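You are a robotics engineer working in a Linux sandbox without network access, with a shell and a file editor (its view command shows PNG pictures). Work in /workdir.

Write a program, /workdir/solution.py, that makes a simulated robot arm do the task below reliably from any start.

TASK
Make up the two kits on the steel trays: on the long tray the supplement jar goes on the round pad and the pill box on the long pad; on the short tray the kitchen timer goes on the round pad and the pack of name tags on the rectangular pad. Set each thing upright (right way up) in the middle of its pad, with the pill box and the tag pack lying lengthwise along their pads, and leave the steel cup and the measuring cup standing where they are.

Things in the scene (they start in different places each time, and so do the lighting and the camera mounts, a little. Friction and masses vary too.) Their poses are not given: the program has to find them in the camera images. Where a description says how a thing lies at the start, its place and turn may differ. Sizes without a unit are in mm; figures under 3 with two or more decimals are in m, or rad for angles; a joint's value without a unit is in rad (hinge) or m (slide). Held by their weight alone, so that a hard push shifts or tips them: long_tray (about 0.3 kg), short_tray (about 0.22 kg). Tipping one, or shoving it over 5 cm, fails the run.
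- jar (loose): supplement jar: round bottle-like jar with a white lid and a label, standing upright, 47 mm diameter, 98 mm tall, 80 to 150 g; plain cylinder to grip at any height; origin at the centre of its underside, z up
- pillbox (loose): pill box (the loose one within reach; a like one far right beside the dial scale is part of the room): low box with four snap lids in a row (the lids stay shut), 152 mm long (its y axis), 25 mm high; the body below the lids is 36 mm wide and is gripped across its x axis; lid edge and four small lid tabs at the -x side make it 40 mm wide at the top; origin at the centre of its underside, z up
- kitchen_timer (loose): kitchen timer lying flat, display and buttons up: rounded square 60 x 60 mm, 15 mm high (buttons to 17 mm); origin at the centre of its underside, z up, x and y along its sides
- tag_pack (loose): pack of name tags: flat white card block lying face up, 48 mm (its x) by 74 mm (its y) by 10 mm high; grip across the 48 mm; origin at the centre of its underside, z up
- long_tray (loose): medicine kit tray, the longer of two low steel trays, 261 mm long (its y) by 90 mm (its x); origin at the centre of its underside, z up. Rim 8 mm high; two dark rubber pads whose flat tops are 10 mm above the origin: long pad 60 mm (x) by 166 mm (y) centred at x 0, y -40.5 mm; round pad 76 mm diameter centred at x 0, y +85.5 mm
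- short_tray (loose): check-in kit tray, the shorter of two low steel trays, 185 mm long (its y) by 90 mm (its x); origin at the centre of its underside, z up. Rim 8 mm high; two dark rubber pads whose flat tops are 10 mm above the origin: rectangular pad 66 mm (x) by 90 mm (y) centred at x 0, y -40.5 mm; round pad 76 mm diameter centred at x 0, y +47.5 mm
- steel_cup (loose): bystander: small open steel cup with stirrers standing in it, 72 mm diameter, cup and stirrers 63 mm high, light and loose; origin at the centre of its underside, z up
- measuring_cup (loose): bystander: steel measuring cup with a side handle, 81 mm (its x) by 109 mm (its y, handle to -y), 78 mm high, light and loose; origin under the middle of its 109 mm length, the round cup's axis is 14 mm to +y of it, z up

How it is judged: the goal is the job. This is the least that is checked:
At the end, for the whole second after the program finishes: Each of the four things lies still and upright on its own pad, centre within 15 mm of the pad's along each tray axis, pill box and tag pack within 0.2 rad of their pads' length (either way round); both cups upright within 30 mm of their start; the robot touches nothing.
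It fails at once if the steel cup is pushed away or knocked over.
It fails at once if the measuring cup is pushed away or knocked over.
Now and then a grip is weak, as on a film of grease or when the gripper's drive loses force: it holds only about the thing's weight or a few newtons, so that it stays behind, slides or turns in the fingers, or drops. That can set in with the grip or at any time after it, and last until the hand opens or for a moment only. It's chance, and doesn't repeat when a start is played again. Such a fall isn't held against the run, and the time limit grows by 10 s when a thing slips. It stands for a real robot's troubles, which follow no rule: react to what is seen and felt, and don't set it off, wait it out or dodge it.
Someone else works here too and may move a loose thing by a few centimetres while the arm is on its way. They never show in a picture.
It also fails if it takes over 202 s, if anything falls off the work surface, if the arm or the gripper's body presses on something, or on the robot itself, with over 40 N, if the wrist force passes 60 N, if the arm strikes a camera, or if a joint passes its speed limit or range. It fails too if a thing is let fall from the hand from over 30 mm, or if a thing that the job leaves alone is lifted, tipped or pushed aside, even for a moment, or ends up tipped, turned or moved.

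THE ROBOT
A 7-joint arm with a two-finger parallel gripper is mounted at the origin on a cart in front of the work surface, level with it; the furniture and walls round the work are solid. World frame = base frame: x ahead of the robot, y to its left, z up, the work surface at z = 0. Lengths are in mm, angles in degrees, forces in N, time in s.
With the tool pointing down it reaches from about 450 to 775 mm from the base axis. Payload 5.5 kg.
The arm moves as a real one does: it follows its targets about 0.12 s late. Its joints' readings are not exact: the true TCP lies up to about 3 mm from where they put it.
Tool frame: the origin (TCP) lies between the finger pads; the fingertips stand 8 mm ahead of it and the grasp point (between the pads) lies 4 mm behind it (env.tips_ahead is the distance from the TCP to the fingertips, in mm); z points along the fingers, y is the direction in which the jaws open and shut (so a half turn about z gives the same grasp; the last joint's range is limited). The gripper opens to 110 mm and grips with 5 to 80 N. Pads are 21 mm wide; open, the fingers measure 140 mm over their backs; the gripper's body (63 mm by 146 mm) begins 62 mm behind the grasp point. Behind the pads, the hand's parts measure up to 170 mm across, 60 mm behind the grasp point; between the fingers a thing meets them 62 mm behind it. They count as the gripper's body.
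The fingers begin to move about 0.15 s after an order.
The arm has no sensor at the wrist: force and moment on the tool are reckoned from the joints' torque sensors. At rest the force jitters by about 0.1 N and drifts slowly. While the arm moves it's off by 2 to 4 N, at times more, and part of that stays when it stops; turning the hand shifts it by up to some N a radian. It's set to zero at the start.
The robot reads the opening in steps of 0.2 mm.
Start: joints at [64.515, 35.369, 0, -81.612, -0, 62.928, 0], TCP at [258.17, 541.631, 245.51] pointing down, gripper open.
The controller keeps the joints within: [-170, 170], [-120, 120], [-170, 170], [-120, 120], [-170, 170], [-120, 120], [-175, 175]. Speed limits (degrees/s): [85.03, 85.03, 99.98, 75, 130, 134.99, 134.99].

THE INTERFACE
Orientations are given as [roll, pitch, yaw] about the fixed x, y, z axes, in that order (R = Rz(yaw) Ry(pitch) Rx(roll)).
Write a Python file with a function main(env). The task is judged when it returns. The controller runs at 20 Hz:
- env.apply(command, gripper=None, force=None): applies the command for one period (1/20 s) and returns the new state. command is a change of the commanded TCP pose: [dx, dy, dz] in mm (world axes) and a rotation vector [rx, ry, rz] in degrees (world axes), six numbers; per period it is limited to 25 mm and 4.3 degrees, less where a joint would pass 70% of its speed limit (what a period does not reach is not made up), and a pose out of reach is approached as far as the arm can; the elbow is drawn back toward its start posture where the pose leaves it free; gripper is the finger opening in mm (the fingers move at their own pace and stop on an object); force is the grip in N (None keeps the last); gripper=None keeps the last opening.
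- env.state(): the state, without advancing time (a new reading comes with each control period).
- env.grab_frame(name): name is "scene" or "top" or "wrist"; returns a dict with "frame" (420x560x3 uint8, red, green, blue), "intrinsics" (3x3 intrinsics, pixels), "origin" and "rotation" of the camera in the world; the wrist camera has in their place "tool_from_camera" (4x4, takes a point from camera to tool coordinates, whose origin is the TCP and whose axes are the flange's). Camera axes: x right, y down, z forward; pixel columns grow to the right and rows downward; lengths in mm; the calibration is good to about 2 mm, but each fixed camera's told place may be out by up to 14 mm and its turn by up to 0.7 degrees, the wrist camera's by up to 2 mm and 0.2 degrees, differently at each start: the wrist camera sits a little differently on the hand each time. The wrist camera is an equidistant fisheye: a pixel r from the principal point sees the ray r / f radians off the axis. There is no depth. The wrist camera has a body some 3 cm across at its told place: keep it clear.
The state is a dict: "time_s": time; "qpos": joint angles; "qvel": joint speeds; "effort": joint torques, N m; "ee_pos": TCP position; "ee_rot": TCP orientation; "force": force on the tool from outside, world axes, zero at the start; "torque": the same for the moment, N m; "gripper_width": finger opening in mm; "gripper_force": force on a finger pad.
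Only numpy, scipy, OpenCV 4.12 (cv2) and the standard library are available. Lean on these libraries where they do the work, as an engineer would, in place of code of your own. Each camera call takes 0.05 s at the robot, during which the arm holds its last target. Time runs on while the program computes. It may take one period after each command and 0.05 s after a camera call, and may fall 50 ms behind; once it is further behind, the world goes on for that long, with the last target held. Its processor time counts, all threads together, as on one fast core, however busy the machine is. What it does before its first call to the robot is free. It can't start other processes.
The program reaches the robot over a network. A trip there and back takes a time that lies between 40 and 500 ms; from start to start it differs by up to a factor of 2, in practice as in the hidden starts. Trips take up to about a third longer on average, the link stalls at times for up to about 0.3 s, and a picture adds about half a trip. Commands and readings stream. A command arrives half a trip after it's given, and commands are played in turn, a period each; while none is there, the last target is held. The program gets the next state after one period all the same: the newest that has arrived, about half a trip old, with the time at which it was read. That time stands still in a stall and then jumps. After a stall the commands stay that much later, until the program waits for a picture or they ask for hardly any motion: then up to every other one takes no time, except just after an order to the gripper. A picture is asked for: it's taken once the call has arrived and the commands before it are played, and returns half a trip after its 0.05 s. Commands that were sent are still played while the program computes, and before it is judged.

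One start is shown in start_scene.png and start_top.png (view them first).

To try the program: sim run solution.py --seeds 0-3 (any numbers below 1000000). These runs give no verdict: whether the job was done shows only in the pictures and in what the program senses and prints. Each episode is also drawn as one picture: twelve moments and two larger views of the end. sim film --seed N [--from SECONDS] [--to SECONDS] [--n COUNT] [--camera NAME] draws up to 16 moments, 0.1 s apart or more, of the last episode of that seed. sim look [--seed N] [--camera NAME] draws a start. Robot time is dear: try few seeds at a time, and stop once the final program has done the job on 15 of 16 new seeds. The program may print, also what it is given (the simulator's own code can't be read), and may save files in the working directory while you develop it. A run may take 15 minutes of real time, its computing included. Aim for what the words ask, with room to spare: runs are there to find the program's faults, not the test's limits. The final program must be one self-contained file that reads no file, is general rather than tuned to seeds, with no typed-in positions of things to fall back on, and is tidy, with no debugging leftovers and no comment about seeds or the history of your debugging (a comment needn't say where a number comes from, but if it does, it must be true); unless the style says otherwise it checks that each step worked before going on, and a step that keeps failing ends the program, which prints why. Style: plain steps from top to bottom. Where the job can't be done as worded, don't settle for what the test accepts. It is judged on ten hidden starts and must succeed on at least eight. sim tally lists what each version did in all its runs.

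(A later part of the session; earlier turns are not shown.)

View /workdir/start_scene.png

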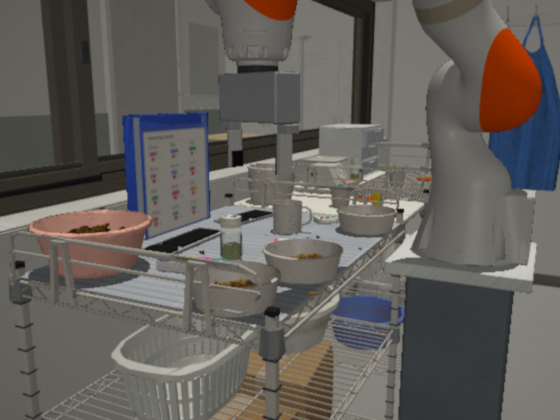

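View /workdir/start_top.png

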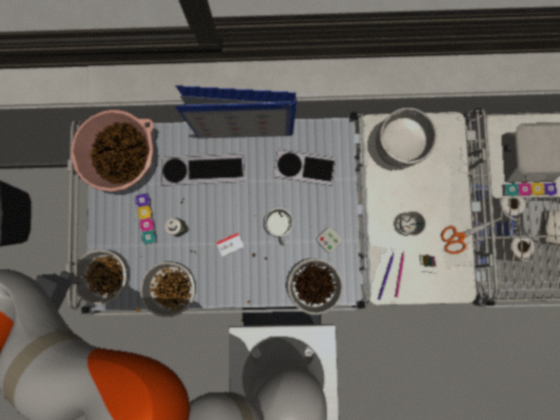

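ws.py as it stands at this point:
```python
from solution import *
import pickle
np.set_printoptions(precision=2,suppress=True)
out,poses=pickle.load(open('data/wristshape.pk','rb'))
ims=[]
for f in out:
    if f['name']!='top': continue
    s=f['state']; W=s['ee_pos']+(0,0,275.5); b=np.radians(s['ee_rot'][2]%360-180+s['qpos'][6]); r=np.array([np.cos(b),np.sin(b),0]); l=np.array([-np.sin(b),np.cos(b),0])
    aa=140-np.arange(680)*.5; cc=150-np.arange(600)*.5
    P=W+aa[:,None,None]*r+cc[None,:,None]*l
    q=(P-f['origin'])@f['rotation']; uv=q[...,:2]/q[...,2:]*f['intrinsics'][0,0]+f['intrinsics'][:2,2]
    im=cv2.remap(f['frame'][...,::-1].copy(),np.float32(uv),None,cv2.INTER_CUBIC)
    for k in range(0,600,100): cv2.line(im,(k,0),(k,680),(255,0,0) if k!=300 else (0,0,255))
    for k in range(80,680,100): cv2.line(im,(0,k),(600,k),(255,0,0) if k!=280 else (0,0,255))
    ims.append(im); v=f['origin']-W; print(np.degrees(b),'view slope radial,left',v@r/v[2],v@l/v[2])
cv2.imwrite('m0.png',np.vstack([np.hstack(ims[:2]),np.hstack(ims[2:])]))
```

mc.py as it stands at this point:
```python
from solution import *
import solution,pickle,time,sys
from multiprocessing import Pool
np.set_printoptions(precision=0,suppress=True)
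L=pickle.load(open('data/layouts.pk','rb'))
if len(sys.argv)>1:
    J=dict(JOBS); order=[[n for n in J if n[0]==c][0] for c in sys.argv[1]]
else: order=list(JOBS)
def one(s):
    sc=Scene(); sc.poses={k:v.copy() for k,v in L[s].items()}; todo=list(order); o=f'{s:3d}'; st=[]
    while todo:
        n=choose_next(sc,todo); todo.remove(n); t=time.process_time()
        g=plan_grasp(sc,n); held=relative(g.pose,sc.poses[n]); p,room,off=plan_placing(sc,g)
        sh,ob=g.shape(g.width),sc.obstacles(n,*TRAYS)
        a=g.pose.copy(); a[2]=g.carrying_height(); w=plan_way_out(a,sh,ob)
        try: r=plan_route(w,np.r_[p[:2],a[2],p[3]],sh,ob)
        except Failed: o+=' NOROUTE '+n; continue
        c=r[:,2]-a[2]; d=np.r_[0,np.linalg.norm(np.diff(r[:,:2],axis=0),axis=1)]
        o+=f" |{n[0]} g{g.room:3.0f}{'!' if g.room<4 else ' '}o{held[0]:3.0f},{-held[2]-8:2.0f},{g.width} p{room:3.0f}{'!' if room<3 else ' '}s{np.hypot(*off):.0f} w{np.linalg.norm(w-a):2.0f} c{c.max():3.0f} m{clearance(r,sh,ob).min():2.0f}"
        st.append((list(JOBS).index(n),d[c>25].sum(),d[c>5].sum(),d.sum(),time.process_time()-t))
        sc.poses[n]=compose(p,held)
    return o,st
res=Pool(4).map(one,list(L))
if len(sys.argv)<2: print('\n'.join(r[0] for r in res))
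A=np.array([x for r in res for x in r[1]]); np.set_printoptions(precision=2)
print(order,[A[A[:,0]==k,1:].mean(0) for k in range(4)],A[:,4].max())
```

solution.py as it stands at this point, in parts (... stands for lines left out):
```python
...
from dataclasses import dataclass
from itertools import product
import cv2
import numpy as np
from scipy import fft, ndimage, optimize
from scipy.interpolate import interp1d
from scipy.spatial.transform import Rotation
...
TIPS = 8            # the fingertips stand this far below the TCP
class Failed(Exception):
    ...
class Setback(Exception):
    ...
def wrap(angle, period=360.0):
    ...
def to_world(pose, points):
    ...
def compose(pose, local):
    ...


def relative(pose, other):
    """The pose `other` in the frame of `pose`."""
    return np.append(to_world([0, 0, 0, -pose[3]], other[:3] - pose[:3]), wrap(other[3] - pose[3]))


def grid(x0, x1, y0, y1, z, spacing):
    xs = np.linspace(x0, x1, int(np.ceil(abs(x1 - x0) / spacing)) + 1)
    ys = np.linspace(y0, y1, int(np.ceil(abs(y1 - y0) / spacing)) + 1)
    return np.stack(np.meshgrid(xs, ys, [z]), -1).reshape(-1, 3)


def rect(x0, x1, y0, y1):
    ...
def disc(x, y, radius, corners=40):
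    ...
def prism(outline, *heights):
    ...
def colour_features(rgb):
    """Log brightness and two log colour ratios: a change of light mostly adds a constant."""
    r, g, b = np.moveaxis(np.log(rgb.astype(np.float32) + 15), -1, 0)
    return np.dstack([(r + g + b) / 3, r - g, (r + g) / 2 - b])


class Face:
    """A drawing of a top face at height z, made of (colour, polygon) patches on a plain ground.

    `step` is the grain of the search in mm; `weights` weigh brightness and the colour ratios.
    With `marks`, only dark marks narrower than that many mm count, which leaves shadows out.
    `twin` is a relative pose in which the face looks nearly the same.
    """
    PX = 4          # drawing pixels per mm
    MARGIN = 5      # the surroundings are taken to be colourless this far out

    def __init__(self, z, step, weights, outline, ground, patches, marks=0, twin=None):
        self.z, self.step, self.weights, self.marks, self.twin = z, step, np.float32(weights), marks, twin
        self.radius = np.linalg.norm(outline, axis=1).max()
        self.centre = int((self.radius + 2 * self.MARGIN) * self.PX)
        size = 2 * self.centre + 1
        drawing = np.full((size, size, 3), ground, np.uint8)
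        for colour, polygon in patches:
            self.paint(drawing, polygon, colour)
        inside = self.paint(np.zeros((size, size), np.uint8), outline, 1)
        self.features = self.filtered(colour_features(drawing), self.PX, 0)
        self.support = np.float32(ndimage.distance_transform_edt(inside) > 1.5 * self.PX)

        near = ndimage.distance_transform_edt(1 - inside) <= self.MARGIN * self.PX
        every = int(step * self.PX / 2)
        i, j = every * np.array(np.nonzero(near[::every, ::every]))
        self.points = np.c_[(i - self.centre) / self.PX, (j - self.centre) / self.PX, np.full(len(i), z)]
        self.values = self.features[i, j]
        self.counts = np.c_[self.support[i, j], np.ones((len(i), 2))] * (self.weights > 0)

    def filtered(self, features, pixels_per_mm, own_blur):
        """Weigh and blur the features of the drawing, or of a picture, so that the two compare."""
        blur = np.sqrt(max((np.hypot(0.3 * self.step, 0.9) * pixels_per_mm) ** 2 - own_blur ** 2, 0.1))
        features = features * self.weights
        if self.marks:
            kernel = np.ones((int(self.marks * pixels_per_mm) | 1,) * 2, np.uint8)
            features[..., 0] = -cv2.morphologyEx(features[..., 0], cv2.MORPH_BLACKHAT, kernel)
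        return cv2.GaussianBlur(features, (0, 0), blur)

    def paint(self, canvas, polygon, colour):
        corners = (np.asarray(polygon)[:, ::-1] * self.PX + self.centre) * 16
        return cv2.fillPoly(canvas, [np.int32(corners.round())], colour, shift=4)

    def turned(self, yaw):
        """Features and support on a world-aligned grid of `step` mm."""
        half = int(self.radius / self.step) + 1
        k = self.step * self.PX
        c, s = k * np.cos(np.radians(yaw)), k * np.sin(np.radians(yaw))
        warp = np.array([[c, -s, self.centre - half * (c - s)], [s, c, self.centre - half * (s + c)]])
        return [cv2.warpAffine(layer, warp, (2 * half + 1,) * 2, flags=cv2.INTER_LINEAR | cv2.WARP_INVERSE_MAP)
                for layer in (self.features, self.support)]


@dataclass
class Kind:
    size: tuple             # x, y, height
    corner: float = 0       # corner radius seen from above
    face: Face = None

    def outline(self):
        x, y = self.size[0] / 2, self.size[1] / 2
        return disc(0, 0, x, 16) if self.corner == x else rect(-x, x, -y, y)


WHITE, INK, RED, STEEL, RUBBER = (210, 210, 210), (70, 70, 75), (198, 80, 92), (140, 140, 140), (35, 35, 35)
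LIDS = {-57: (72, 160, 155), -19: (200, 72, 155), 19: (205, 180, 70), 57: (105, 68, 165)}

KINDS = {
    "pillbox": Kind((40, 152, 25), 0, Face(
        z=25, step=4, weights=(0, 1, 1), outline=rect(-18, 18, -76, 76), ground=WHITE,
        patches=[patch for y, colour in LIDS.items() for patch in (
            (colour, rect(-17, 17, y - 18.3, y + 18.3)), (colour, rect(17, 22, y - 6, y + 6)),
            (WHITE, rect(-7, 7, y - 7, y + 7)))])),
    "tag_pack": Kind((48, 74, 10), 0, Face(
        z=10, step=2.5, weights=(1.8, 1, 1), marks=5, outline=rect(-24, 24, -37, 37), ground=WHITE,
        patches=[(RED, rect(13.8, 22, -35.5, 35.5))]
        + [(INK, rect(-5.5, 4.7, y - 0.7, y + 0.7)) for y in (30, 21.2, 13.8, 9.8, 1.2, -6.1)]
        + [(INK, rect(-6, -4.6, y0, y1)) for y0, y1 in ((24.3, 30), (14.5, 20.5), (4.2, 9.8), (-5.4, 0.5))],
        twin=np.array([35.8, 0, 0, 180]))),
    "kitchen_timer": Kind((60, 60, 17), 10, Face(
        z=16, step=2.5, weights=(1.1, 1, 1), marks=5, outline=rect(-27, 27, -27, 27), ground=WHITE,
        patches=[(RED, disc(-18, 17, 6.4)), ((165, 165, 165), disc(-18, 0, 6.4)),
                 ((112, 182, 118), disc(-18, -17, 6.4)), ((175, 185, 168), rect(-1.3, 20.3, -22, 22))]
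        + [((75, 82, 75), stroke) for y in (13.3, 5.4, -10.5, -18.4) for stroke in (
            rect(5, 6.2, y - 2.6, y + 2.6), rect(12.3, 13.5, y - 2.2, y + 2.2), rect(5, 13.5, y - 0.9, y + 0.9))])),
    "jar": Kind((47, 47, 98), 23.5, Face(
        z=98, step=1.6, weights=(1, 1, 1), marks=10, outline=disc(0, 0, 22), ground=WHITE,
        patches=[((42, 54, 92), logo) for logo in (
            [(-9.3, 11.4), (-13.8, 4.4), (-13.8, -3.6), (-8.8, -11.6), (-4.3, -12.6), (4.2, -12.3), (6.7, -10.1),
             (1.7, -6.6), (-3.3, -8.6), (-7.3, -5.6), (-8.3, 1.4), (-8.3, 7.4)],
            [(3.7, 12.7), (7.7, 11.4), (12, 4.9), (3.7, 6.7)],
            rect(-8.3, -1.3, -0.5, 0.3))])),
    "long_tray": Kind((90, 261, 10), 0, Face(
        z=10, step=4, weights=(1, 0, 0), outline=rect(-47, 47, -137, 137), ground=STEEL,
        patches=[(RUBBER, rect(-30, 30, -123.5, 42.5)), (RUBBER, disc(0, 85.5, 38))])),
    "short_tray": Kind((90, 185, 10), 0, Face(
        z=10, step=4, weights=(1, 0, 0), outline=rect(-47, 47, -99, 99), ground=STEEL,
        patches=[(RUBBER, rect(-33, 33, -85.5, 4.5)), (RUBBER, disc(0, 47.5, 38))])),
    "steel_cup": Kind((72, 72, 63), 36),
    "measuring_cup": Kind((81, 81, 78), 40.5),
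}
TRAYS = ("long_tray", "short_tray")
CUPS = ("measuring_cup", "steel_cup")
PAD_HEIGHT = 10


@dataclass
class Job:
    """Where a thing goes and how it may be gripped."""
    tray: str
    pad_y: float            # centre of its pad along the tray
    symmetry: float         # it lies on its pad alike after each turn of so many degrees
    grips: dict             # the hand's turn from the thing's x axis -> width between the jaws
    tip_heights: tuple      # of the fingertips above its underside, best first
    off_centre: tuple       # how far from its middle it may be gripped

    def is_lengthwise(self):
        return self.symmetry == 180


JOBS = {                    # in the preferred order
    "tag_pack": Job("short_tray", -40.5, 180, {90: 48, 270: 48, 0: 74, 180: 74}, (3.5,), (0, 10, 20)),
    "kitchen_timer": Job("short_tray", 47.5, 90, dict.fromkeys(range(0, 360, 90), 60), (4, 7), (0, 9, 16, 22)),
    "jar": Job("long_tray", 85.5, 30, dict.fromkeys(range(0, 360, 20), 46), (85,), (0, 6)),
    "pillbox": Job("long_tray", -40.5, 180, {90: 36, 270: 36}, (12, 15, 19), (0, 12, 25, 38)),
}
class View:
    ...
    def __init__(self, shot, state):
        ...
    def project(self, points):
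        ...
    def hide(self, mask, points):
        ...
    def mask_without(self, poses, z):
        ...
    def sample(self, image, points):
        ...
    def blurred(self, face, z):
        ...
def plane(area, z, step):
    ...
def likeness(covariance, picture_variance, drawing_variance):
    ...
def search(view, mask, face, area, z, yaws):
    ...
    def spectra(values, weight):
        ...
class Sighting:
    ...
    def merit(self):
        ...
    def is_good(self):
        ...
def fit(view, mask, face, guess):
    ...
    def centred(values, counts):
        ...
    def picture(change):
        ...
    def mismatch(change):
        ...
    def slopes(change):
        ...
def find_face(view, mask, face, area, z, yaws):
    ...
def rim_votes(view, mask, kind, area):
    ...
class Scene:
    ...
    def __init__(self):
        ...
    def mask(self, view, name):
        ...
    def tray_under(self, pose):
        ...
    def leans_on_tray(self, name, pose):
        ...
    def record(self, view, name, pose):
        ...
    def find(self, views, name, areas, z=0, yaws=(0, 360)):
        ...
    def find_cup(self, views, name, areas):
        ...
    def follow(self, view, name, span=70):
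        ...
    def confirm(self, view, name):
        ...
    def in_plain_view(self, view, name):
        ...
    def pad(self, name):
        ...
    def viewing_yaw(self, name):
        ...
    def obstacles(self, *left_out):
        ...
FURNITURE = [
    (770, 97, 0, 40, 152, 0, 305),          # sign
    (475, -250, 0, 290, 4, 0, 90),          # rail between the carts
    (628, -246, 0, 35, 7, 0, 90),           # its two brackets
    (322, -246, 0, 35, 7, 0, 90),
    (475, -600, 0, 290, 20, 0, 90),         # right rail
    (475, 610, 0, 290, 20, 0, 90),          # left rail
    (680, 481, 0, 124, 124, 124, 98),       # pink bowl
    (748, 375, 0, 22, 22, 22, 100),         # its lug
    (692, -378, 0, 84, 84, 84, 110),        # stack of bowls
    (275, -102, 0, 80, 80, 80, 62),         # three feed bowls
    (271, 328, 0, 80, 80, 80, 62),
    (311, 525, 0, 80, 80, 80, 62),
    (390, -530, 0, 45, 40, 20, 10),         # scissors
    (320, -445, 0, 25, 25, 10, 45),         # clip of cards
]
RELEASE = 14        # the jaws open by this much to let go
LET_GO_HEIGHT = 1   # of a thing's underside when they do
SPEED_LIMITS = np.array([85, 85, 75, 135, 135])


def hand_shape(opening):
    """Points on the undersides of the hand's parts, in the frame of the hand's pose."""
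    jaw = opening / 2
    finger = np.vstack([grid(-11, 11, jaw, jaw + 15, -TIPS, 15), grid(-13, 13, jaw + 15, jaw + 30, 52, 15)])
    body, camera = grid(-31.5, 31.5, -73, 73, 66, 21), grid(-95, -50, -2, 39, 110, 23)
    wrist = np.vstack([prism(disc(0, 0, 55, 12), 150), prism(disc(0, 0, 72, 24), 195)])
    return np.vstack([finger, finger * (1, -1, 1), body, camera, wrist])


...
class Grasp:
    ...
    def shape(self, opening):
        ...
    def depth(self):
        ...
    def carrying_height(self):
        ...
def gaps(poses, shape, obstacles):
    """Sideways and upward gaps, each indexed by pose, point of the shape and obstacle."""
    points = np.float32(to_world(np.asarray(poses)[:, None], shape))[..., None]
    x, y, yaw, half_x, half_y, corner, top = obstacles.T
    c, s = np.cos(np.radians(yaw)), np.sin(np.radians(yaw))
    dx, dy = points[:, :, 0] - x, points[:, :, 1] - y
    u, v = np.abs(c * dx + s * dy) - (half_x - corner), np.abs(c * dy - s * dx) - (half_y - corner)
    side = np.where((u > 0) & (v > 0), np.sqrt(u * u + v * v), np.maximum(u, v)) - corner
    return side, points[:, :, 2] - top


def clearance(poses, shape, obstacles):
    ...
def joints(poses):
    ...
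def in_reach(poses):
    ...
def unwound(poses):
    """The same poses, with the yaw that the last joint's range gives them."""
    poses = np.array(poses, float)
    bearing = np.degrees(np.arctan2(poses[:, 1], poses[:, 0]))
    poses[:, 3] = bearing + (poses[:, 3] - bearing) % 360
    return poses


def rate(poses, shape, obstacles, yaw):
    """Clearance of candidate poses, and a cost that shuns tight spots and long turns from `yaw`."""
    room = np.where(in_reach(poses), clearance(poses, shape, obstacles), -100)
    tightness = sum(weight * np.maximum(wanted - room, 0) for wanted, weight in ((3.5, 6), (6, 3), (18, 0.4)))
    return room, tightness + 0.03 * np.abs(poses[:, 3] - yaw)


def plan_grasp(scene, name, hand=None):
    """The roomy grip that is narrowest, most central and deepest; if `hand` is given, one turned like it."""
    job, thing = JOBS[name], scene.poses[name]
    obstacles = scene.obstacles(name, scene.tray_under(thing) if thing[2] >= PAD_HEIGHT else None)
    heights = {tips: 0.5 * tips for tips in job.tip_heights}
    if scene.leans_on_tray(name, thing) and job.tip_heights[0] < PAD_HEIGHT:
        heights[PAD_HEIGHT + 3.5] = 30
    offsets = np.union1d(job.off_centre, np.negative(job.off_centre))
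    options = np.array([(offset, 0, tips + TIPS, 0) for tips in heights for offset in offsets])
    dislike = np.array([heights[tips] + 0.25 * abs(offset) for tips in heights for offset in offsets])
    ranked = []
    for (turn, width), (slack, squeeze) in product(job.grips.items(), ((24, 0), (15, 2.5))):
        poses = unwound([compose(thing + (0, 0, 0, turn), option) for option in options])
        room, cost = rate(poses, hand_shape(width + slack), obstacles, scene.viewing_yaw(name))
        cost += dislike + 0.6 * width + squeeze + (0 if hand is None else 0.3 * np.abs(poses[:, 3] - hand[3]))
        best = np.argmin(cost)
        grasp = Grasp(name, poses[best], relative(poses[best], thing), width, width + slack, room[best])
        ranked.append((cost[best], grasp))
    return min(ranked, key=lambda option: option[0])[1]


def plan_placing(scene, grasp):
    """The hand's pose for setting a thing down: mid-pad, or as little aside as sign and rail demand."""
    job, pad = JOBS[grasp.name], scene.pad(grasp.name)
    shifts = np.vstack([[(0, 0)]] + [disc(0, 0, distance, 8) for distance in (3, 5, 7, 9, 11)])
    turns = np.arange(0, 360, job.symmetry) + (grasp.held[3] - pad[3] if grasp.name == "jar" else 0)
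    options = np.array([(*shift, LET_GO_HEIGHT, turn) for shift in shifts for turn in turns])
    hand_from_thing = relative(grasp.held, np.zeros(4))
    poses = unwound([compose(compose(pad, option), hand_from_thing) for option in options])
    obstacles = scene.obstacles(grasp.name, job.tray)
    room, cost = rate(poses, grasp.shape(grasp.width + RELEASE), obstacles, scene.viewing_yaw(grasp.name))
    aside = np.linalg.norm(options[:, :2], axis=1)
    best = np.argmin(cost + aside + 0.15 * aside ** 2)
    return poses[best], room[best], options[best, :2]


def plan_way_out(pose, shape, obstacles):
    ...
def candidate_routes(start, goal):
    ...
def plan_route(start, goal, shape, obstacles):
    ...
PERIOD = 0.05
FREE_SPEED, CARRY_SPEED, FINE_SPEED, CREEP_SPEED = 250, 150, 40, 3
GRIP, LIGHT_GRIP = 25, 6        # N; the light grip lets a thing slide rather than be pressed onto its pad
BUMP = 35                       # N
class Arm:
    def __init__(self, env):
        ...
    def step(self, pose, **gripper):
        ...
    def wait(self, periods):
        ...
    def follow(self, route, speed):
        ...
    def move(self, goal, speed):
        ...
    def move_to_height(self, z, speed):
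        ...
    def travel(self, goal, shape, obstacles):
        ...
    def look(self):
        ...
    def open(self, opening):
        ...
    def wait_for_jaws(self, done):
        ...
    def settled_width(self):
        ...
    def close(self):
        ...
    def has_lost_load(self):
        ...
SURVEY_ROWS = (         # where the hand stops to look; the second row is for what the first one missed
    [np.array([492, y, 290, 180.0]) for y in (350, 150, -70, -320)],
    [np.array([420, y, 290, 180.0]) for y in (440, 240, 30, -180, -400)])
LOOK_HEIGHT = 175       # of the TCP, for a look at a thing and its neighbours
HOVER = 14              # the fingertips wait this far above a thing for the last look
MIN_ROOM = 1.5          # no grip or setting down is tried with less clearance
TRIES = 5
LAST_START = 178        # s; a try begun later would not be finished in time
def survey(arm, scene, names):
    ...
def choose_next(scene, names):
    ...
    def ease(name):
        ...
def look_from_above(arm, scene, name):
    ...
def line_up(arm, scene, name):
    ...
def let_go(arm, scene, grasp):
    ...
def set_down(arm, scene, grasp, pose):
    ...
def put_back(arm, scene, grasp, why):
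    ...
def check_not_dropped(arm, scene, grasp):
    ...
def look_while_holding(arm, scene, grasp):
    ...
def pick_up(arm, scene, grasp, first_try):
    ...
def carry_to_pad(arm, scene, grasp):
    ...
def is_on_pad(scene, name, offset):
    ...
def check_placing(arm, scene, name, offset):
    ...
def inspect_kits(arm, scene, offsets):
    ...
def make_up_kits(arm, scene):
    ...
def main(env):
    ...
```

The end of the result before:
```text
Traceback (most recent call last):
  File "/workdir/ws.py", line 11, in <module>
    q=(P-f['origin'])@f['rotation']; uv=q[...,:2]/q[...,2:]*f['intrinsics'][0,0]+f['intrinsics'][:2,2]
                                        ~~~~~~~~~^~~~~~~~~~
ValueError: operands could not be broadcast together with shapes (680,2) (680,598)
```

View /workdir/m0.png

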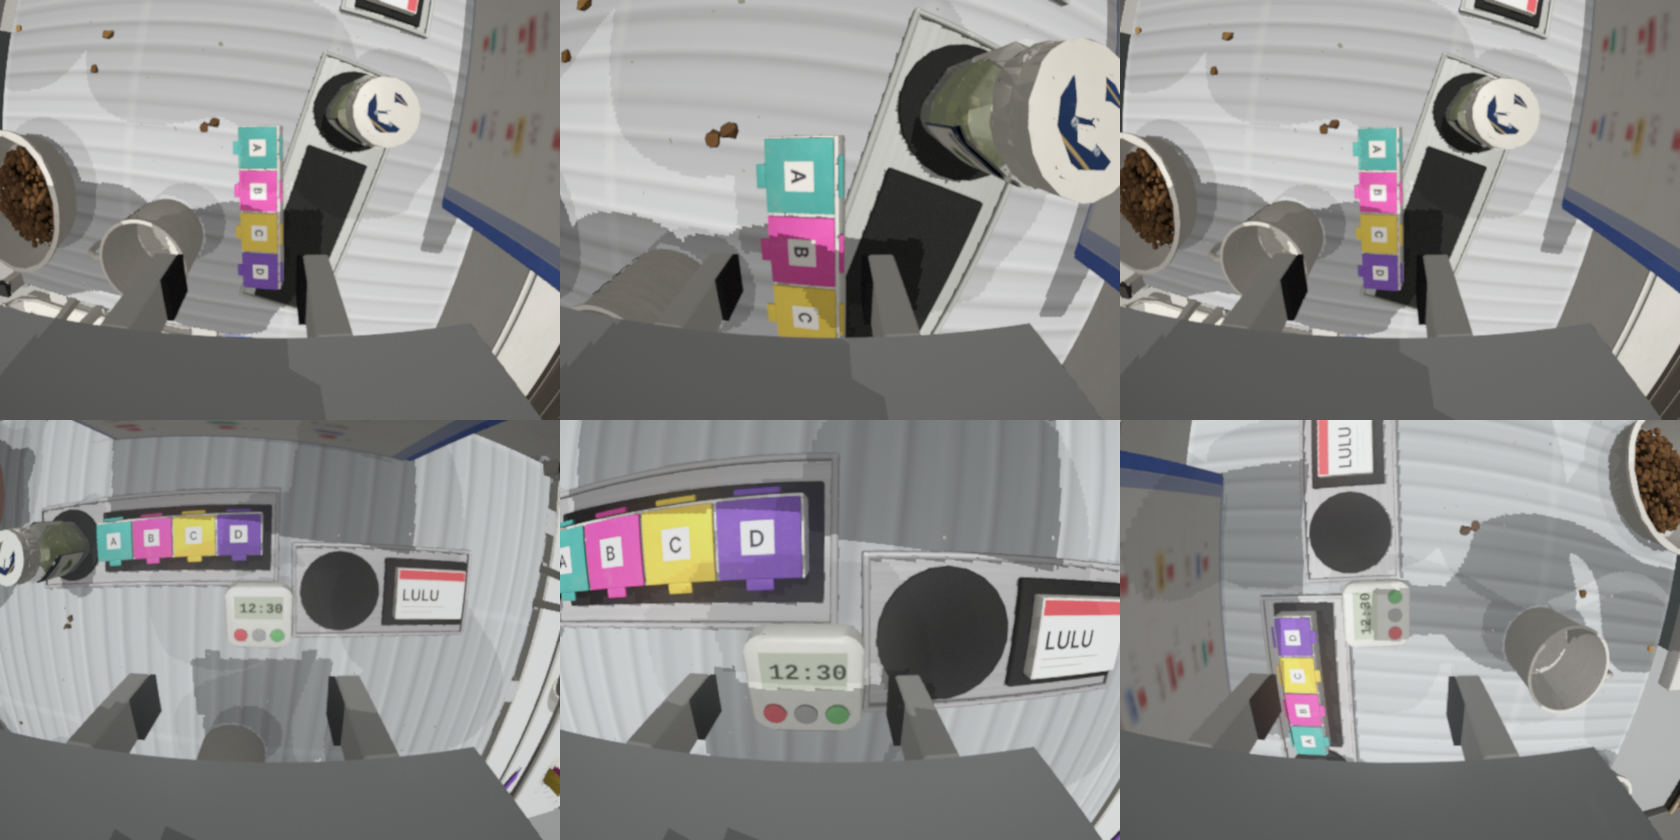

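```bash
cd /workdir && sed -i "s/@f\['rotation'\]/@Rotation.from_euler('xyz',f['rotation'],degrees=True).as_matrix()/" ws.py && python3 ws.py
```

```text
29.705909779676624 view slope radial,left -0.35905019161112023 -0.12220274250044116
20.999235811928422 view slope radial,left -0.4532561469065987 -0.20256183168295347
7.243318514684293 view slope radial,left -0.25068250831939703 -0.06424722426961406
-10.917907953608855 view slope radial,left -0.2585595619875797 0.07021208634060079
```

View /workdir/m0.png

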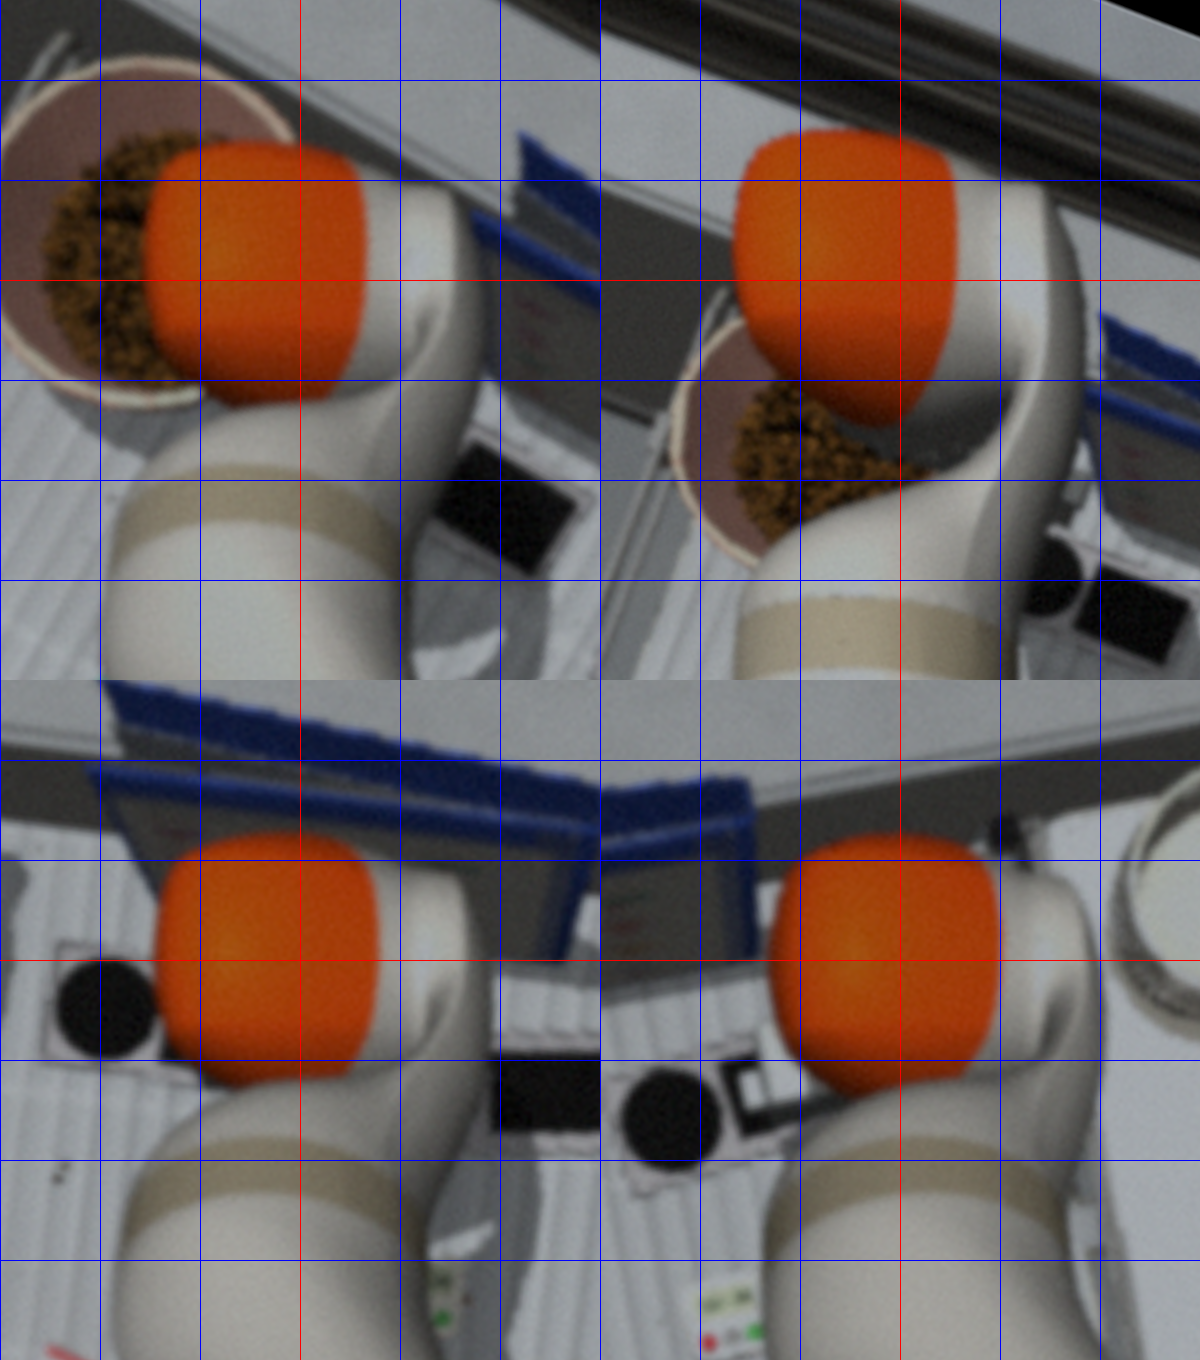

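```bash
cd /workdir && cp solution.py v_eval1.py && python3 - <<'E'
import pickle,glob,numpy as np
D=[]
for p in sorted(glob.glob('data/run_*.pkl')):
    F,S=pickle.load(open(p,'rb'))
    for s in S:
        x,y,z=s['ee_pos']
        if x>615 and z<70:
            b=np.degrees(np.arctan2(y,x)); be=(s['ee_rot'][2]-180+s['qpos'][6]+180)%360-180
            D.append((b,be-b,x+44*np.cos(np.radians(be))+82*np.sin(np.radians(be)),y,x))
D=np.array(D); print(len(D),np.percentile(D[:,1],[0,1,10,50,90,99,100]))
m=(D[:,3]>0)&(D[:,3]<300); print(D[m][np.argsort(-D[m][:,2])[:3]], D[m][np.argsort(-D[m][:,4])[:3]])
E
OMP_NUM_THREADS=1 python3 mc.py > mc_old.txt; grep -o 's[0-9]* ' mc_old.txt | sort | uniq -c; tail -1 mc_old.txt
```

```text
2436 [-11.16662258  -9.07588385  -4.63691558  -0.33626239   1.88499424
   4.46176339   5.4227671 ]
[[ 1.87361792e+01 -5.70081576e-01  7.18296118e+02  2.20783783e+02
   6.50923858e+02]
 [ 1.87361792e+01 -5.70081576e-01  7.18296118e+02  2.20783783e+02
   6.50923858e+02]
 [ 1.87361792e+01 -5.70081576e-01  7.18296118e+02  2.20783783e+02
   6.50923858e+02]] [[ 1.87361792e+01 -5.70081576e-01  7.18296118e+02  2.20783783e+02
   6.50923858e+02]
 [ 1.87361792e+01 -5.70081576e-01  7.18296118e+02  2.20783783e+02
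   6.50923858e+02]
 [ 1.87361792e+01 -5.70081576e-01  7.18296118e+02  2.20783783e+02
   6.50923858e+02]]
    205 s0 
      1 s3 
      2 s5 
      2 s7 
      2 s9 
['tag_pack', 'kitchen_timer', 'jar', 'pillbox'] [array([  2.97,   7.02, 254.7 ,   0.08]), array([  6.23,   8.41, 300.79,   0.15]), array([  0.  ,   1.97, 268.36,   0.06]), array([150.88, 199.01, 468.35,   0.35])] 0.47164760499999997
```

```bash
cd /workdir && python3 - <<'E'
s=open('solution.py').read()
def rep(a,b):
    global s
    assert s.count(a)==1,a
    s=s.replace(a,b)
rep("""RELEASE = 14 ""","""# The forearm's fork, to the right of the wrist. It turns with the arm (x outward from the base), not the hand.
FORK = prism([(62, -52), (57, -65), (52, -77), (44, -86), (28, -97), (0, -102)], 230)
RELEASE = 14 """)
rep('''    """Sideways and upward gaps, each indexed by pose, point of the shape and obstacle."""
    points = np.float32(to_world(np.asarray(poses)[:, None], shape))[..., None]
''','''    """Sideways and upward gaps, each indexed by pose, point (of the shape or the fork) and obstacle."""
    poses = np.asarray(poses)
    arm_poses = np.c_[poses[:, :3], bearing(poses)]
    points = np.float32(np.hstack([to_world(poses[:, None], shape), to_world(arm_poses[:, None], FORK)]))[..., None]
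''')
rep('''    bearing = np.degrees(np.arctan2(poses[:, 1], poses[:, 0]))
    poses[:, 3] = bearing + (poses[:, 3] - bearing) % 360
''','''    poses[:, 3] = bearing(poses) + (poses[:, 3] - bearing(poses)) % 360
''')
rep('''def grid(x0''','''def bearing(poses):
    return np.degrees(np.arctan2(poses[:, 1], poses[:, 0]))


def grid(x0''')
rep('''def plan_grasp(scene, name, hand=None):
    """The roomy grip that is narrowest, most central and deepest; if `hand` is given, one turned like it."""
''','''def cost_at_pad(scene, name, turn, offsets):
    """For a grip at each offset from the thing's middle: how far off mid-pad it would have to be set down."""
    def cost(offset):
        job = JOBS[name]
        hand = compose(np.array([0, 0, 0, turn]), [offset, 0, job.tip_heights[0] + TIPS, 0])
        grasp = Grasp(name, hand, relative(hand, np.zeros(4)), job.grips[turn], job.grips[turn], 0)
        _, room, shift = plan_placing(scene, grasp)
        return 2 * np.linalg.norm(shift) + 6 * np.clip(4 - room, 0, 10)

    return np.array([cost(offset) for offset in offsets]) if cost(0) > 0 else np.zeros(len(offsets))


def plan_grasp(scene, name, hand=None):
    """The grip that is roomy, here and at the pad, and narrowest, most central and deepest.

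    If `hand` is given, a grip turned like it is preferred.
    """
''')
rep('''    ranked = []
    for (turn''','''    turn_for_width = {width: turn for turn, width in job.grips.items()}
    at_pad = {width: cost_at_pad(scene, name, turn, offsets) for width, turn in turn_for_width.items()}
    ranked = []
    for (turn''')
rep('''        cost += dislike + 0.6 * width + squeeze + (0 if hand is None else 0.3 * np.abs(poses[:, 3] - hand[3]))
''','''        cost += dislike + np.tile(at_pad[width], len(heights)) + 0.6 * width + squeeze
        if hand is not None:
            cost += 0.3 * np.abs(poses[:, 3] - hand[3])
''')
open('solution.py','w').write(s)

import pickle
L=pickle.load(open('data/layouts.pk','rb')); L[115]=pickle.load(open('data/wristshape.pk','rb'))[1]; pickle.dump(L,open('data/layouts.pk','wb'))
import numpy as np
for t in ('long_tray','short_tray'): print(t,np.sort([round(l[t][0]) for l in L.values()]))
E
sed -i 's/s{np.hypot(\*off):.0f} w/s{np.hypot(*off):.0f} y{p[3]:3.0f} w/' mc.py; OMP_NUM_THREADS=1 python3 mc.py > mc_new.txt; grep -o 's[0-9]* ' mc_new.txt | sort | uniq -c; tail -1 mc_new.txt; grep -E 's[1-9]' mc_old.txt; echo;  grep -E 's[1-9]|^115|NOR|!' mc_new.txt
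```

```text
long_tray [569 574 574 576 586 587 592 592 596 596 597 598 599 600 600 602 604 605
 607 611 612 613 614 614 615 615 616 617 617 617 620 620 622 623 624 625
 627 628 628 630 633 634 635 638 641 641 644 645 645 645 647 652 655 656]
short_tray [548 563 566 568 577 578 580 581 584 584 585 585 587 592 594 594 594 597
 598 599 600 600 603 609 610 611 611 613 617 617 620 620 624 624 628 630
 633 633 634 634 635 636 637 637 637 638 641 641 644 649 650 652 654 655]
    207 s0 
      4 s3 
      1 s5 
      1 s7 
      3 s9 
['tag_pack', 'kitchen_timer', 'jar', 'pillbox'] [array([  2.91,   6.89, 256.35,   0.1 ]), array([  6.11,   8.25, 302.63,   0.17]), array([  0.  ,   1.93, 267.28,   0.09]), array([148.09, 195.33, 471.27,   0.37])] 0.5065881429999999
 16 |t g 24 o  0, 4,48 p 39 s0 w 0 c  0 m22 |k g 28 o  0, 4,60 p 21 s0 w 0 c  0 m20 |j g 61 o  0,85,46 p 60 s0 w 0 c  2 m15 |p g 37 o  0,12,36 p  4 s9 w 0 c 71 m10
 20 |t g 14 o  0, 4,48 p 60 s0 w 0 c  0 m24 |j g 45 o  0,85,46 p 13 s0 w 0 c  0 m13 |p g 39 o  0,12,36 p  4 s9 w 0 c 18 m 4 |k g  9 o  0, 4,60 p 20 s0 w 8 c 59 m10
 23 |t g 51 o  0, 4,48 p 35 s0 w 0 c  0 m31 |k g 16 o  0, 4,60 p  5 s7 w 0 c  0 m 5 |j g 75 o  0,85,46 p 17 s0 w 0 c  0 m17 |p g 49 o  0,12,36 p 26 s0 w 0 c  0 m26
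 26 |k g 23 o  0, 4,60 p 14 s0 w 0 c  0 m14 |j g 71 o  0,85,46 p 34 s0 w 0 c  0 m33 |p g 44 o  0,12,36 p 19 s0 w 0 c 59 m10 |t g 10 o  0, 4,74 p  6 s7 w 0 c 66 m 9
 36 |t g 19 o  0, 4,48 p 33 s0 w 0 c  0 m33 |k g 81 o  0, 4,60 p 21 s0 w 0 c  0 m21 |j g 23 o  0,85,46 p 22 s0 w 0 c  0 m22 |p g  8 o 38,12,36 p  6 s5 w 8 c  0 m 5
 45 |t g 35 o  0, 4,48 p 21 s0 w 0 c  0 m21 |k g 21 o  0, 4,60 p  5 s3 w 0 c  0 m 5 |j g 23 o  0,85,46 p 55 s0 w 0 c  0 m43 |p g 42 o  0,12,36 p 26 s0 w 0 c 71 m10
 51 |t g 53 o  0, 4,48 p  6 s5 w 0 c  0 m 6 |k g 14 o  0, 4,60 p 21 s0 w 0 c  2 m10 |j g 51 o  0,85,46 p 32 s0 w 0 c  0 m21 |p g  3!o  0,19,36 p 27 s0 w 0 c 78 m10

 16 |t g 24 o  0, 4,48 p 39 s0 y278 w 0 c  0 m22 |k g 28 o  0, 4,60 p 21 s0 y 98 w 0 c  0 m20 |j g 61 o  0,85,46 p 60 s0 y 90 w 0 c  2 m15 |p g 37 o  0,12,36 p  4 s9 y267 w 0 c 71 m10
 20 |t g 14 o  0, 4,48 p 60 s0 y281 w 0 c  0 m24 |j g 45 o  0,85,46 p 13 s0 y 90 w 0 c  0 m13 |p g 39 o  0,12,36 p  4 s9 y271 w 0 c 18 m 4 |k g  9 o  0, 4,60 p 20 s0 y101 w 8 c 59 m10
 23 |t g 51 o  0, 4,48 p 35 s0 y263 w 0 c  0 m31 |k g 16 o  9, 4,60 p  5 s5 y 83 w 0 c  0 m 5 |j g 75 o  0,85,46 p 17 s0 y 90 w 0 c  0 m17 |p g 49 o  0,12,36 p 26 s0 y261 w 0 c  0 m26
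 24 |t g 26 o  0, 4,48 p 58 s0 y261 w 0 c  0 m22 |k g 29 o  0, 4,60 p 21 s0 y 81 w 0 c  2 m10 |j g 23 o  0,85,46 p 12 s0 y 90 w 0 c  2 m10 |p g  4!o  0,12,36 p 26 s0 y270 w 0 c 71 m10
 26 |k g 23 o  0, 4,60 p 14 s0 y 82 w 0 c  0 m14 |j g 71 o  0,85,46 p 34 s0 y 90 w 0 c  0 m33 |p g 44 o  0,12,36 p 19 s0 y275 w 0 c 59 m10 |t g 10 o  0, 4,74 p  6 s7 y172 w 0 c 66 m 9
 32 |t g 18 o  0, 4,48 p 11 s0 y274 w 0 c  0 m11 |j g 75 o  0,85,46 p 51 s0 y 90 w 0 c  0 m51 |k g  6 o -9, 4,60 p 13 s0 y 94 w 0 c 76 m10 |p g  3!o  0,19,36 p 26 s0 y266 w 0 c 78 m10
 36 |t g 19 o  0, 4,48 p 33 s0 y279 w 0 c  0 m33 |k g 81 o  0, 4,60 p 21 s0 y 99 w 0 c  0 m21 |j g 23 o  0,85,46 p 22 s0 y 90 w 0 c  0 m22 |p g  8 o 38,12,36 p  6 s3 y 88 w 8 c  0 m 5
 45 |t g 35 o  0, 4,48 p 21 s0 y271 w 0 c  0 m21 |k g 21 o  0, 4,60 p  5 s3 y 91 w 0 c  0 m 5 |j g 23 o  0,85,46 p 48 s0 y 90 w 0 c  0 m43 |p g 42 o  0,12,36 p 26 s0 y277 w 0 c 71 m10
 51 |t g 45 o 10, 4,48 p  5 s3 y275 w 0 c  0 m 5 |k g 14 o  0, 4,60 p  6 s0 y 95 w 0 c  2 m 6 |j g 51 o  0,85,46 p 32 s0 y 90 w 0 c  0 m21 |p g  3!o  0,19,36 p 27 s0 y263 w 0 c 78 m10
115 |t g 25 o-20, 4,74 p  5 s3 y177 w 0 c  0 m 5 |k g 44 o  0, 4,60 p  4 s9 y 87 w 0 c  2 m 4 |j g 75 o  0,85,46 p 26 s0 y 90 w 0 c  0 m26 |p g 39 o  0,12,36 p 16 s0 y277 w 0 c  4 m10
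```

```bash
cd /workdir && cat > t8.py <<'E'
from solution import *
import pickle
np.set_printoptions(precision=1,suppress=True,linewidth=160)
L=pickle.load(open('data/layouts.pk','rb'))
for s in (115,23,45,51):
  sc=Scene(); sc.poses=L[s]; print(s,sc.pad('kitchen_timer'),sc.pad('tag_pack'))
  for sym in (90,30):
    JOBS['kitchen_timer'].symmetry=sym
    for o in (-22,-16,-9,0,9,16,22):
        h=np.array([o,0,12.,0]); print(sym,o,*plan_placing(sc,Grasp('kitchen_timer',h,relative(h,np.zeros(4)),60,60,0)))
  print(cost_at_pad(sc,'tag_pack',90,[-20,-10,0,10,20]),cost_at_pad(sc,'tag_pack',0,[-20,-10,0,10,20]))
  if s==23: break
E
python3 t8.py
```

```text
115 [656.8 280.2  10.  357.2] [652.5 192.3  10.  357.2]
90 -22 [634.7 278.3  23.  357.2] 7.7309723 [-0. -3.]
90 -16 [640.7 278.   23.  357.2] 7.6916656 [-0. -3.]
90 -9 [645.6 278.6  23.  357.2] 6.1519775 [-2.1 -2.1]
90 0 [647.8 280.7  23.   87.2] 3.8608398 [-9.  0.]
90 9 [647.4 271.7  23.  267.2] 4.880371 [-9.  0.]
90 16 [631.8 281.4  23.  177.2] 4.857193 [-9.  0.]
90 22 [631.8 281.4  23.  177.2] 4.857193 [-3.  0.]
30 -22 [644.9 261.7  23.   57.2] 6.6883545 [0. 0.]
30 -16 [645.1 266.9  23.   57.2] 7.340027 [-3.  0.]
30 -9 [646.9 272.9  23.   57.2] 5.2265625 [-5.  0.]
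30 0 [647.8 280.7  23.   87.2] 3.8608398 [-9.  0.]
30 9 [645.8 276.3  23.  207.2] 6.10437 [-3.  0.]
30 16 [642.6 272.9  23.  207.2] 9.4644165 [0. 0.]
30 22 [637.2 270.2  23.  207.2] 14.832886 [0. 0.]
[10.  6.  6.  6.  6.] [ 6.  14.  22.  25.1  6. ]
23 [655.3 -56.5  10.   -6.7] [ 645.1 -143.9   10.    -6.7]
90 -22 [648.8 -81.5  23.   83.3] 6.193056 [-3.5 -3.5]
90 -16 [648.5 -71.8  23.   83.3] 5.3444824 [-5.  0.]
90 -9 [649.3 -64.9  23.   83.3] 4.5317383 [-5.  0.]
90 0 [652.3 -56.2  23.  173.3] 6.424011 [-3.  0.]
90 9 [646.4 -55.5  23.  173.3] 9.515854 [0. 0.]
90 16 [639.4 -54.7  23.  173.3] 8.70311 [0. 0.]
90 22 [633.5 -54.   23.  173.3] 8.23952 [0. 0.]
30 -22 [642.2 -74.2  23.   53.3] 18.739553 [0. 0.]
30 -16 [640.6 -62.9  23.   23.3] 18.135864 [0. 0.]
30 -9 [647.1 -60.1  23.   23.3] 11.708313 [0. 0.]
30 0 [652.3 -56.2  23.   53.3] 6.424011 [-3.  0.]
30 9 [648.1 -51.1  23.  143.3] 10.66333 [0. 0.]
30 16 [642.5 -47.   23.  143.3] 16.008307 [0. 0.]
30 22 [637.7 -43.4  23.  143.3] 20.817749 [0. 0.]
[0. 0. 0. 0. 0.] [0. 0. 0. 0. 0.]
```

```bash
cd /workdir && python3 - <<'E'
s=open('solution.py').read()
def rep(a,b):
    global s
    assert s.count(a)==1,a
    s=s.replace(a,b)
rep('Job("short_tray", 47.5, 90,','Job("short_tray", 47.5, 30,')
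rep("# it lies on its pad alike after each turn of so many degrees","# it may lie on its pad at each turn of so many degrees")
rep("    symmetry: float         #","    turn_step: float        #")
s=s.replace("self.symmetry","self.turn_step").replace("job.symmetry","job.turn_step")
rep("return 2 * np.linalg.norm(shift) + 6 *","return 2 * max(np.linalg.norm(shift) - 3.1, 0) + 6 *")
rep('''"""For a grip at each offset from the thing's middle: how far off mid-pad it would have to be set down."""''','''"""For a grip at each offset from the thing's middle: a cost for having to set it down off mid-pad."""''')
open('solution.py','w').write(s)
E
grep -n symmetry solution.py
OMP_NUM_THREADS=1 python3 mc.py > mc_new.txt; grep -o 's[0-9]* ' mc_new.txt | sort | uniq -c; tail -1 mc_new.txt;  grep -E 's[1-9]|^115|NOR' mc_new.txt; grep -o '|k [^|]*' mc_new.txt | grep -o 'o *[-0-9]*,\| y *[0-9]*' | paste - - | tr '\n' ';'
cat > mc2.py <<'E'
from solution import *
import pickle
from multiprocessing import Pool
L=pickle.load(open('data/layouts.pk','rb'))
def one(a):
    tray,y,yaw=a; sc=Scene(); sc.poses={tray:np.array([657.,y,0,yaw])}; o=f'{tray} {y} {yaw}'
    for n,j in JOBS.items():
        if j.tray!=tray: continue
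        sc.poses[n]=np.array([480.,100,0,20]); g=plan_grasp(sc,n); p,room,off=plan_placing(sc,g); sc.poses[n]=compose(p,g.held)
        o+=f' |{n[0]} w{g.width} o{g.held[0]:.0f} room{room:.0f} s{np.hypot(*off):.0f} y{p[3]:.0f}'
    return o
print('\n'.join(Pool(4).map(one,[(t,y,w) for t in TRAYS for y in (-60,60,160,200,235) for w in (-8,8)])))
E
echo; OMP_NUM_THREADS=1 python3 mc2.py
```

```text
    205 s0 
      8 s3 
      1 s7 
      2 s9 
['tag_pack', 'kitchen_timer', 'jar', 'pillbox'] [array([  2.91,   6.89, 256.35,   0.1 ]), array([  6.11,   8.25, 302.13,   0.21]), array([  0.  ,   1.93, 267.28,   0.09]), array([148.09, 195.33, 471.27,   0.39])] 0.5411302309999995
 16 |t g 24 o  0, 4,48 p 39 s0 y278 w 0 c  0 m22 |k g 28 o  0, 4,60 p 21 s0 y 98 w 0 c  0 m20 |j g 61 o  0,85,46 p 60 s0 y 90 w 0 c  2 m15 |p g 37 o  0,12,36 p  4 s9 y267 w 0 c 71 m10
 20 |t g 14 o  0, 4,48 p 60 s0 y281 w 0 c  0 m24 |j g 45 o  0,85,46 p 13 s0 y 90 w 0 c  0 m13 |p g 39 o  0,12,36 p  4 s9 y271 w 0 c 18 m 4 |k g  9 o  0, 4,60 p 20 s0 y101 w 8 c 59 m10
 23 |t g 51 o  0, 4,48 p 35 s0 y263 w 0 c  0 m31 |k g 16 o  0, 4,60 p  6 s3 y 53 w 0 c  2 m 6 |j g 75 o  0,85,46 p 17 s0 y 90 w 0 c  0 m17 |p g 49 o  0,12,36 p 26 s0 y261 w 0 c  0 m26
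 26 |k g 23 o  0, 4,60 p 14 s0 y 82 w 0 c  0 m14 |j g 71 o  0,85,46 p 34 s0 y 90 w 0 c  0 m33 |p g 44 o  0,12,36 p 19 s0 y275 w 0 c 59 m10 |t g 10 o  0, 4,74 p  6 s7 y172 w 0 c 66 m 9
 36 |t g 19 o  0, 4,48 p 33 s0 y279 w 0 c  0 m33 |k g 81 o  0, 4,60 p 21 s0 y 99 w 0 c  0 m21 |j g 23 o  0,85,46 p 22 s0 y 90 w 0 c  0 m22 |p g  8 o 38,12,36 p  6 s3 y 88 w 8 c  0 m 5
 45 |t g 35 o  0, 4,48 p 21 s0 y271 w 0 c  0 m21 |k g 21 o  0, 4,60 p  5 s3 y 91 w 0 c  0 m 5 |j g 23 o  0,85,46 p 48 s0 y 90 w 0 c  0 m43 |p g 42 o  0,12,36 p 26 s0 y277 w 0 c 71 m10
 51 |t g 45 o 10, 4,48 p  5 s3 y275 w 0 c  0 m 5 |k g 14 o  0, 4,60 p  6 s0 y 95 w 0 c  2 m 6 |j g 51 o  0,85,46 p 32 s0 y 90 w 0 c  0 m21 |p g  3!o  0,19,36 p 27 s0 y263 w 0 c 78 m10
 58 |k g 38 o  0, 4,60 p  5 s3 y 82 w 0 c  0 m 5 |j g 23 o  0,85,46 p 48 s0 y 90 w 0 c  0 m17 |p g 20 o  0,12,36 p 26 s0 y263 w 0 c 71 m10 |t g  5 o-20, 4,48 p 18 s0 y262 w 0 c  5 m10
 65 |t g 35 o  0, 4,48 p 23 s0 y260 w 0 c  0 m23 |k g 14 o  0, 4,60 p  8 s3 y 80 w 0 c  2 m 8 |j g 75 o  0,85,46 p 72 s0 y 90 w 0 c  0 m72 |p g 27 o  0,12,36 p 26 s0 y264 w 0 c 71 m10
115 |t g 25 o-20, 4,74 p  5 s3 y177 w 0 c  0 m 5 |k g 44 o 16, 4,60 p  7 s3 y 57 w 0 c  2 m 7 |j g 75 o  0,85,46 p 26 s0 y 90 w 0 c  0 m26 |p g 39 o  0,12,36 p 16 s0 y277 w 0 c  4 m10
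o  0,	 y 82;o  0,	 y 80;o  0,	 y 87;o -9,	 y100;o  0,	 y 98;o  0,	 y 81;o  0,	 y 81;o  0,	 y 79;o  0,	 y 95;o  0,	 y 98;o  0,	 y 93;o  0,	 y 92;o  0,	 y101;o  0,	 y 81;o  0,	 y 53;o  0,	 y 81;o  0,	 y 82;o  0,	 y 83;o  0,	 y100;o  0,	 y 87;o  0,	 y 81;o  0,	 y 83;o -9,	 y 94;o  0,	 y 99;o  0,	 y100;o  0,	 y 99;o  0,	 y 80;o  0,	 y 90;o  0,	 y 84;o  0,	 y 87;o  0,	 y 92;o  0,	 y 97;o 16,	 y 84;o  0,	 y 86;o  0,	 y 91;o  0,	 y 96;o  0,	 y 90;o  0,	 y101;o  0,	 y 91;o  0,	 y 95;o  0,	 y 95;o  0,	 y 81;o  0,	 y101;o  0,	 y 86;o  0,	 y 95;o  0,	 y 82;o  0,	 y101;o  0,	 y101;o  0,	 y 99;o  0,	 y 93;o  0,	 y 80;o  0,	 y 90;o  0,	 y 89;o 16,	 y 57;
long_tray -60 -8 |j w46 o6 room5 s11 y30 |p w36 o0 room21 s0 y262
long_tray -60 8 |j w46 o0 room12 s0 y90 |p w36 o0 room7 s3 y278
long_tray 60 -8 |j w46 o6 room5 s11 y330 |p w36 o0 room5 s3 y262
long_tray 60 8 |j w46 o0 room12 s0 y90 |p w36 o38 room5 s9 y278
long_tray 160 -8 |j w46 o6 room4 s9 y360 |p w36 o0 room5 s3 y262
long_tray 160 8 |j w46 o0 room12 s0 y90 |p w36 o38 room5 s9 y278
long_tray 200 -8 |j w46 o6 room6 s0 y270 |p w36 o0 room5 s3 y262
long_tray 200 8 |j w46 o0 room23 s0 y120 |p w36 o38 room5 s9 y278
long_tray 235 -8 |j w46 o0 room15 s0 y90 |p w36 o0 room5 s3 y262
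long_tray 235 8 |j w46 o0 room18 s0 y90 |p w36 o38 room5 s9 y278
short_tray -60 -8 |t w48 o0 room21 s0 y262 |k w60 o9 room5 s3 y322
short_tray -60 8 |t w48 o0 room7 s3 y278 |k w60 o0 room6 s3 y98
short_tray 60 -8 |t w48 o0 room5 s3 y262 |k w60 o9 room5 s3 y322
short_tray 60 8 |t w48 o20 room4 s11 y278 |k w60 o0 room6 s3 y98
short_tray 160 -8 |t w48 o0 room5 s3 y262 |k w60 o16 room7 s3 y322
short_tray 160 8 |t w48 o20 room4 s11 y278 |k w60 o0 room6 s3 y98
short_tray 200 -8 |t w48 o0 room5 s3 y262 |k w60 o16 room5 s3 y322
short_tray 200 8 |t w48 o20 room4 s11 y278 |k w60 o0 room6 s3 y98
short_tray 235 -8 |t w48 o0 room5 s3 y262 |k w60 o22 room4 s3 y52
short_tray 235 8 |t w48 o20 room4 s11 y278 |k w60 o9 room5 s0 y68
```

```bash
cd /workdir && python3 - <<'E'
s=open('solution.py').read()
a="    wrist = np.vstack([prism(disc(0, 0, 55, 12), 150), prism(disc(0, 0, 72, 24), 195)])\n"
assert a in s
s=s.replace(a,"    wrist = np.vstack([prism(disc(0, 0, radius, 24), z) for radius, z in ((62, 150), (72, 215))])\n")
open('solution.py','w').write(s)
E
OMP_NUM_THREADS=1 python3 mc.py > mc_new.txt; grep -o 's[0-9]* ' mc_new.txt | sort | uniq -c; grep -c NOR mc_new.txt
sed -i "s/^_wrap('plan_placing',[^;]*; /_wrap('carry_to_pad',lambda a,r:r); /" wrap.py; cat solution.py wrap.py > dbg.py; sim run dbg.py --seeds 104,108,115
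```

```text
    205 s0 
      8 s3 
      1 s7 
      2 s9 
0
seed 104: ran (118.82 s, 8.88 s of it while the program computed)
  peaks (forces smoothed over 0.04 s; joint_speed as a share of its limit): {'wrist_N': 4.18, 'joint_speed': 0.5}
  printed:
    25 s: tag_pack: it slipped out of the fingers
    47 s: tag_pack placed
    70 s: kitchen_timer placed
    90 s: jar placed
    111 s: pillbox placed
    jar: -1.5, -0.9 mm from mid-pad
    pillbox: +0.2, +0.0 mm, +0.5 deg from mid-pad
    tag_pack: +0.1, +0.5 mm, +0.9 deg from mid-pad
    kitchen_timer: -1.6, -1.1 mm from mid-pad
    Both kits are made up.
    data/run_17992171446
seed 108: ran (112.05 s, 8.07 s of it while the program computed)
  peaks (forces smoothed over 0.04 s; joint_speed as a share of its limit): {'wrist_N': 4.18, 'joint_speed': 0.48}; upsets: ['pillbox was moved 27 mm at 17.4 s']
  printed:
    37 s: tag_pack placed
    59 s: jar placed
    83 s: pillbox placed
    104 s: kitchen_timer placed
    tag_pack: -0.3, +0.7 mm, -0.2 deg from mid-pad
    kitchen_timer: +0.8, +0.3 mm from mid-pad
    jar: +0.1, +0.6 mm from mid-pad
    pillbox: -1.2, +0.7 mm, +0.0 deg from mid-pad
    Both kits are made up.
    data/run_17992171408
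seed 115: ran (108.32 s, 10.74 s of it while the program computed)
  peaks (forces smoothed over 0.04 s; joint_speed as a share of its limit): {'wrist_N': 3.31, 'joint_speed': 0.51}
  printed:
    37 s: tag_pack placed
    59 s: kitchen_timer placed
    78 s: jar placed
    101 s: pillbox placed
    jar: -0.2, +0.4 mm from mid-pad
    pillbox: -0.6, +0.1 mm, -0.4 deg from mid-pad
    tag_pack: -5.3, -1.4 mm, -0.1 deg from mid-pad
    kitchen_timer: -0.5, +0.6 mm from mid-pad
    Both kits are made up.
    data/run_17992171459
seed 104 drawn, picture: /workdir/pics/film_49_104.png
seed 108 drawn, picture: /workdir/pics/film_49_108.png
seed 115 drawn, picture: /workdir/pics/film_49_115.png
3 run
```

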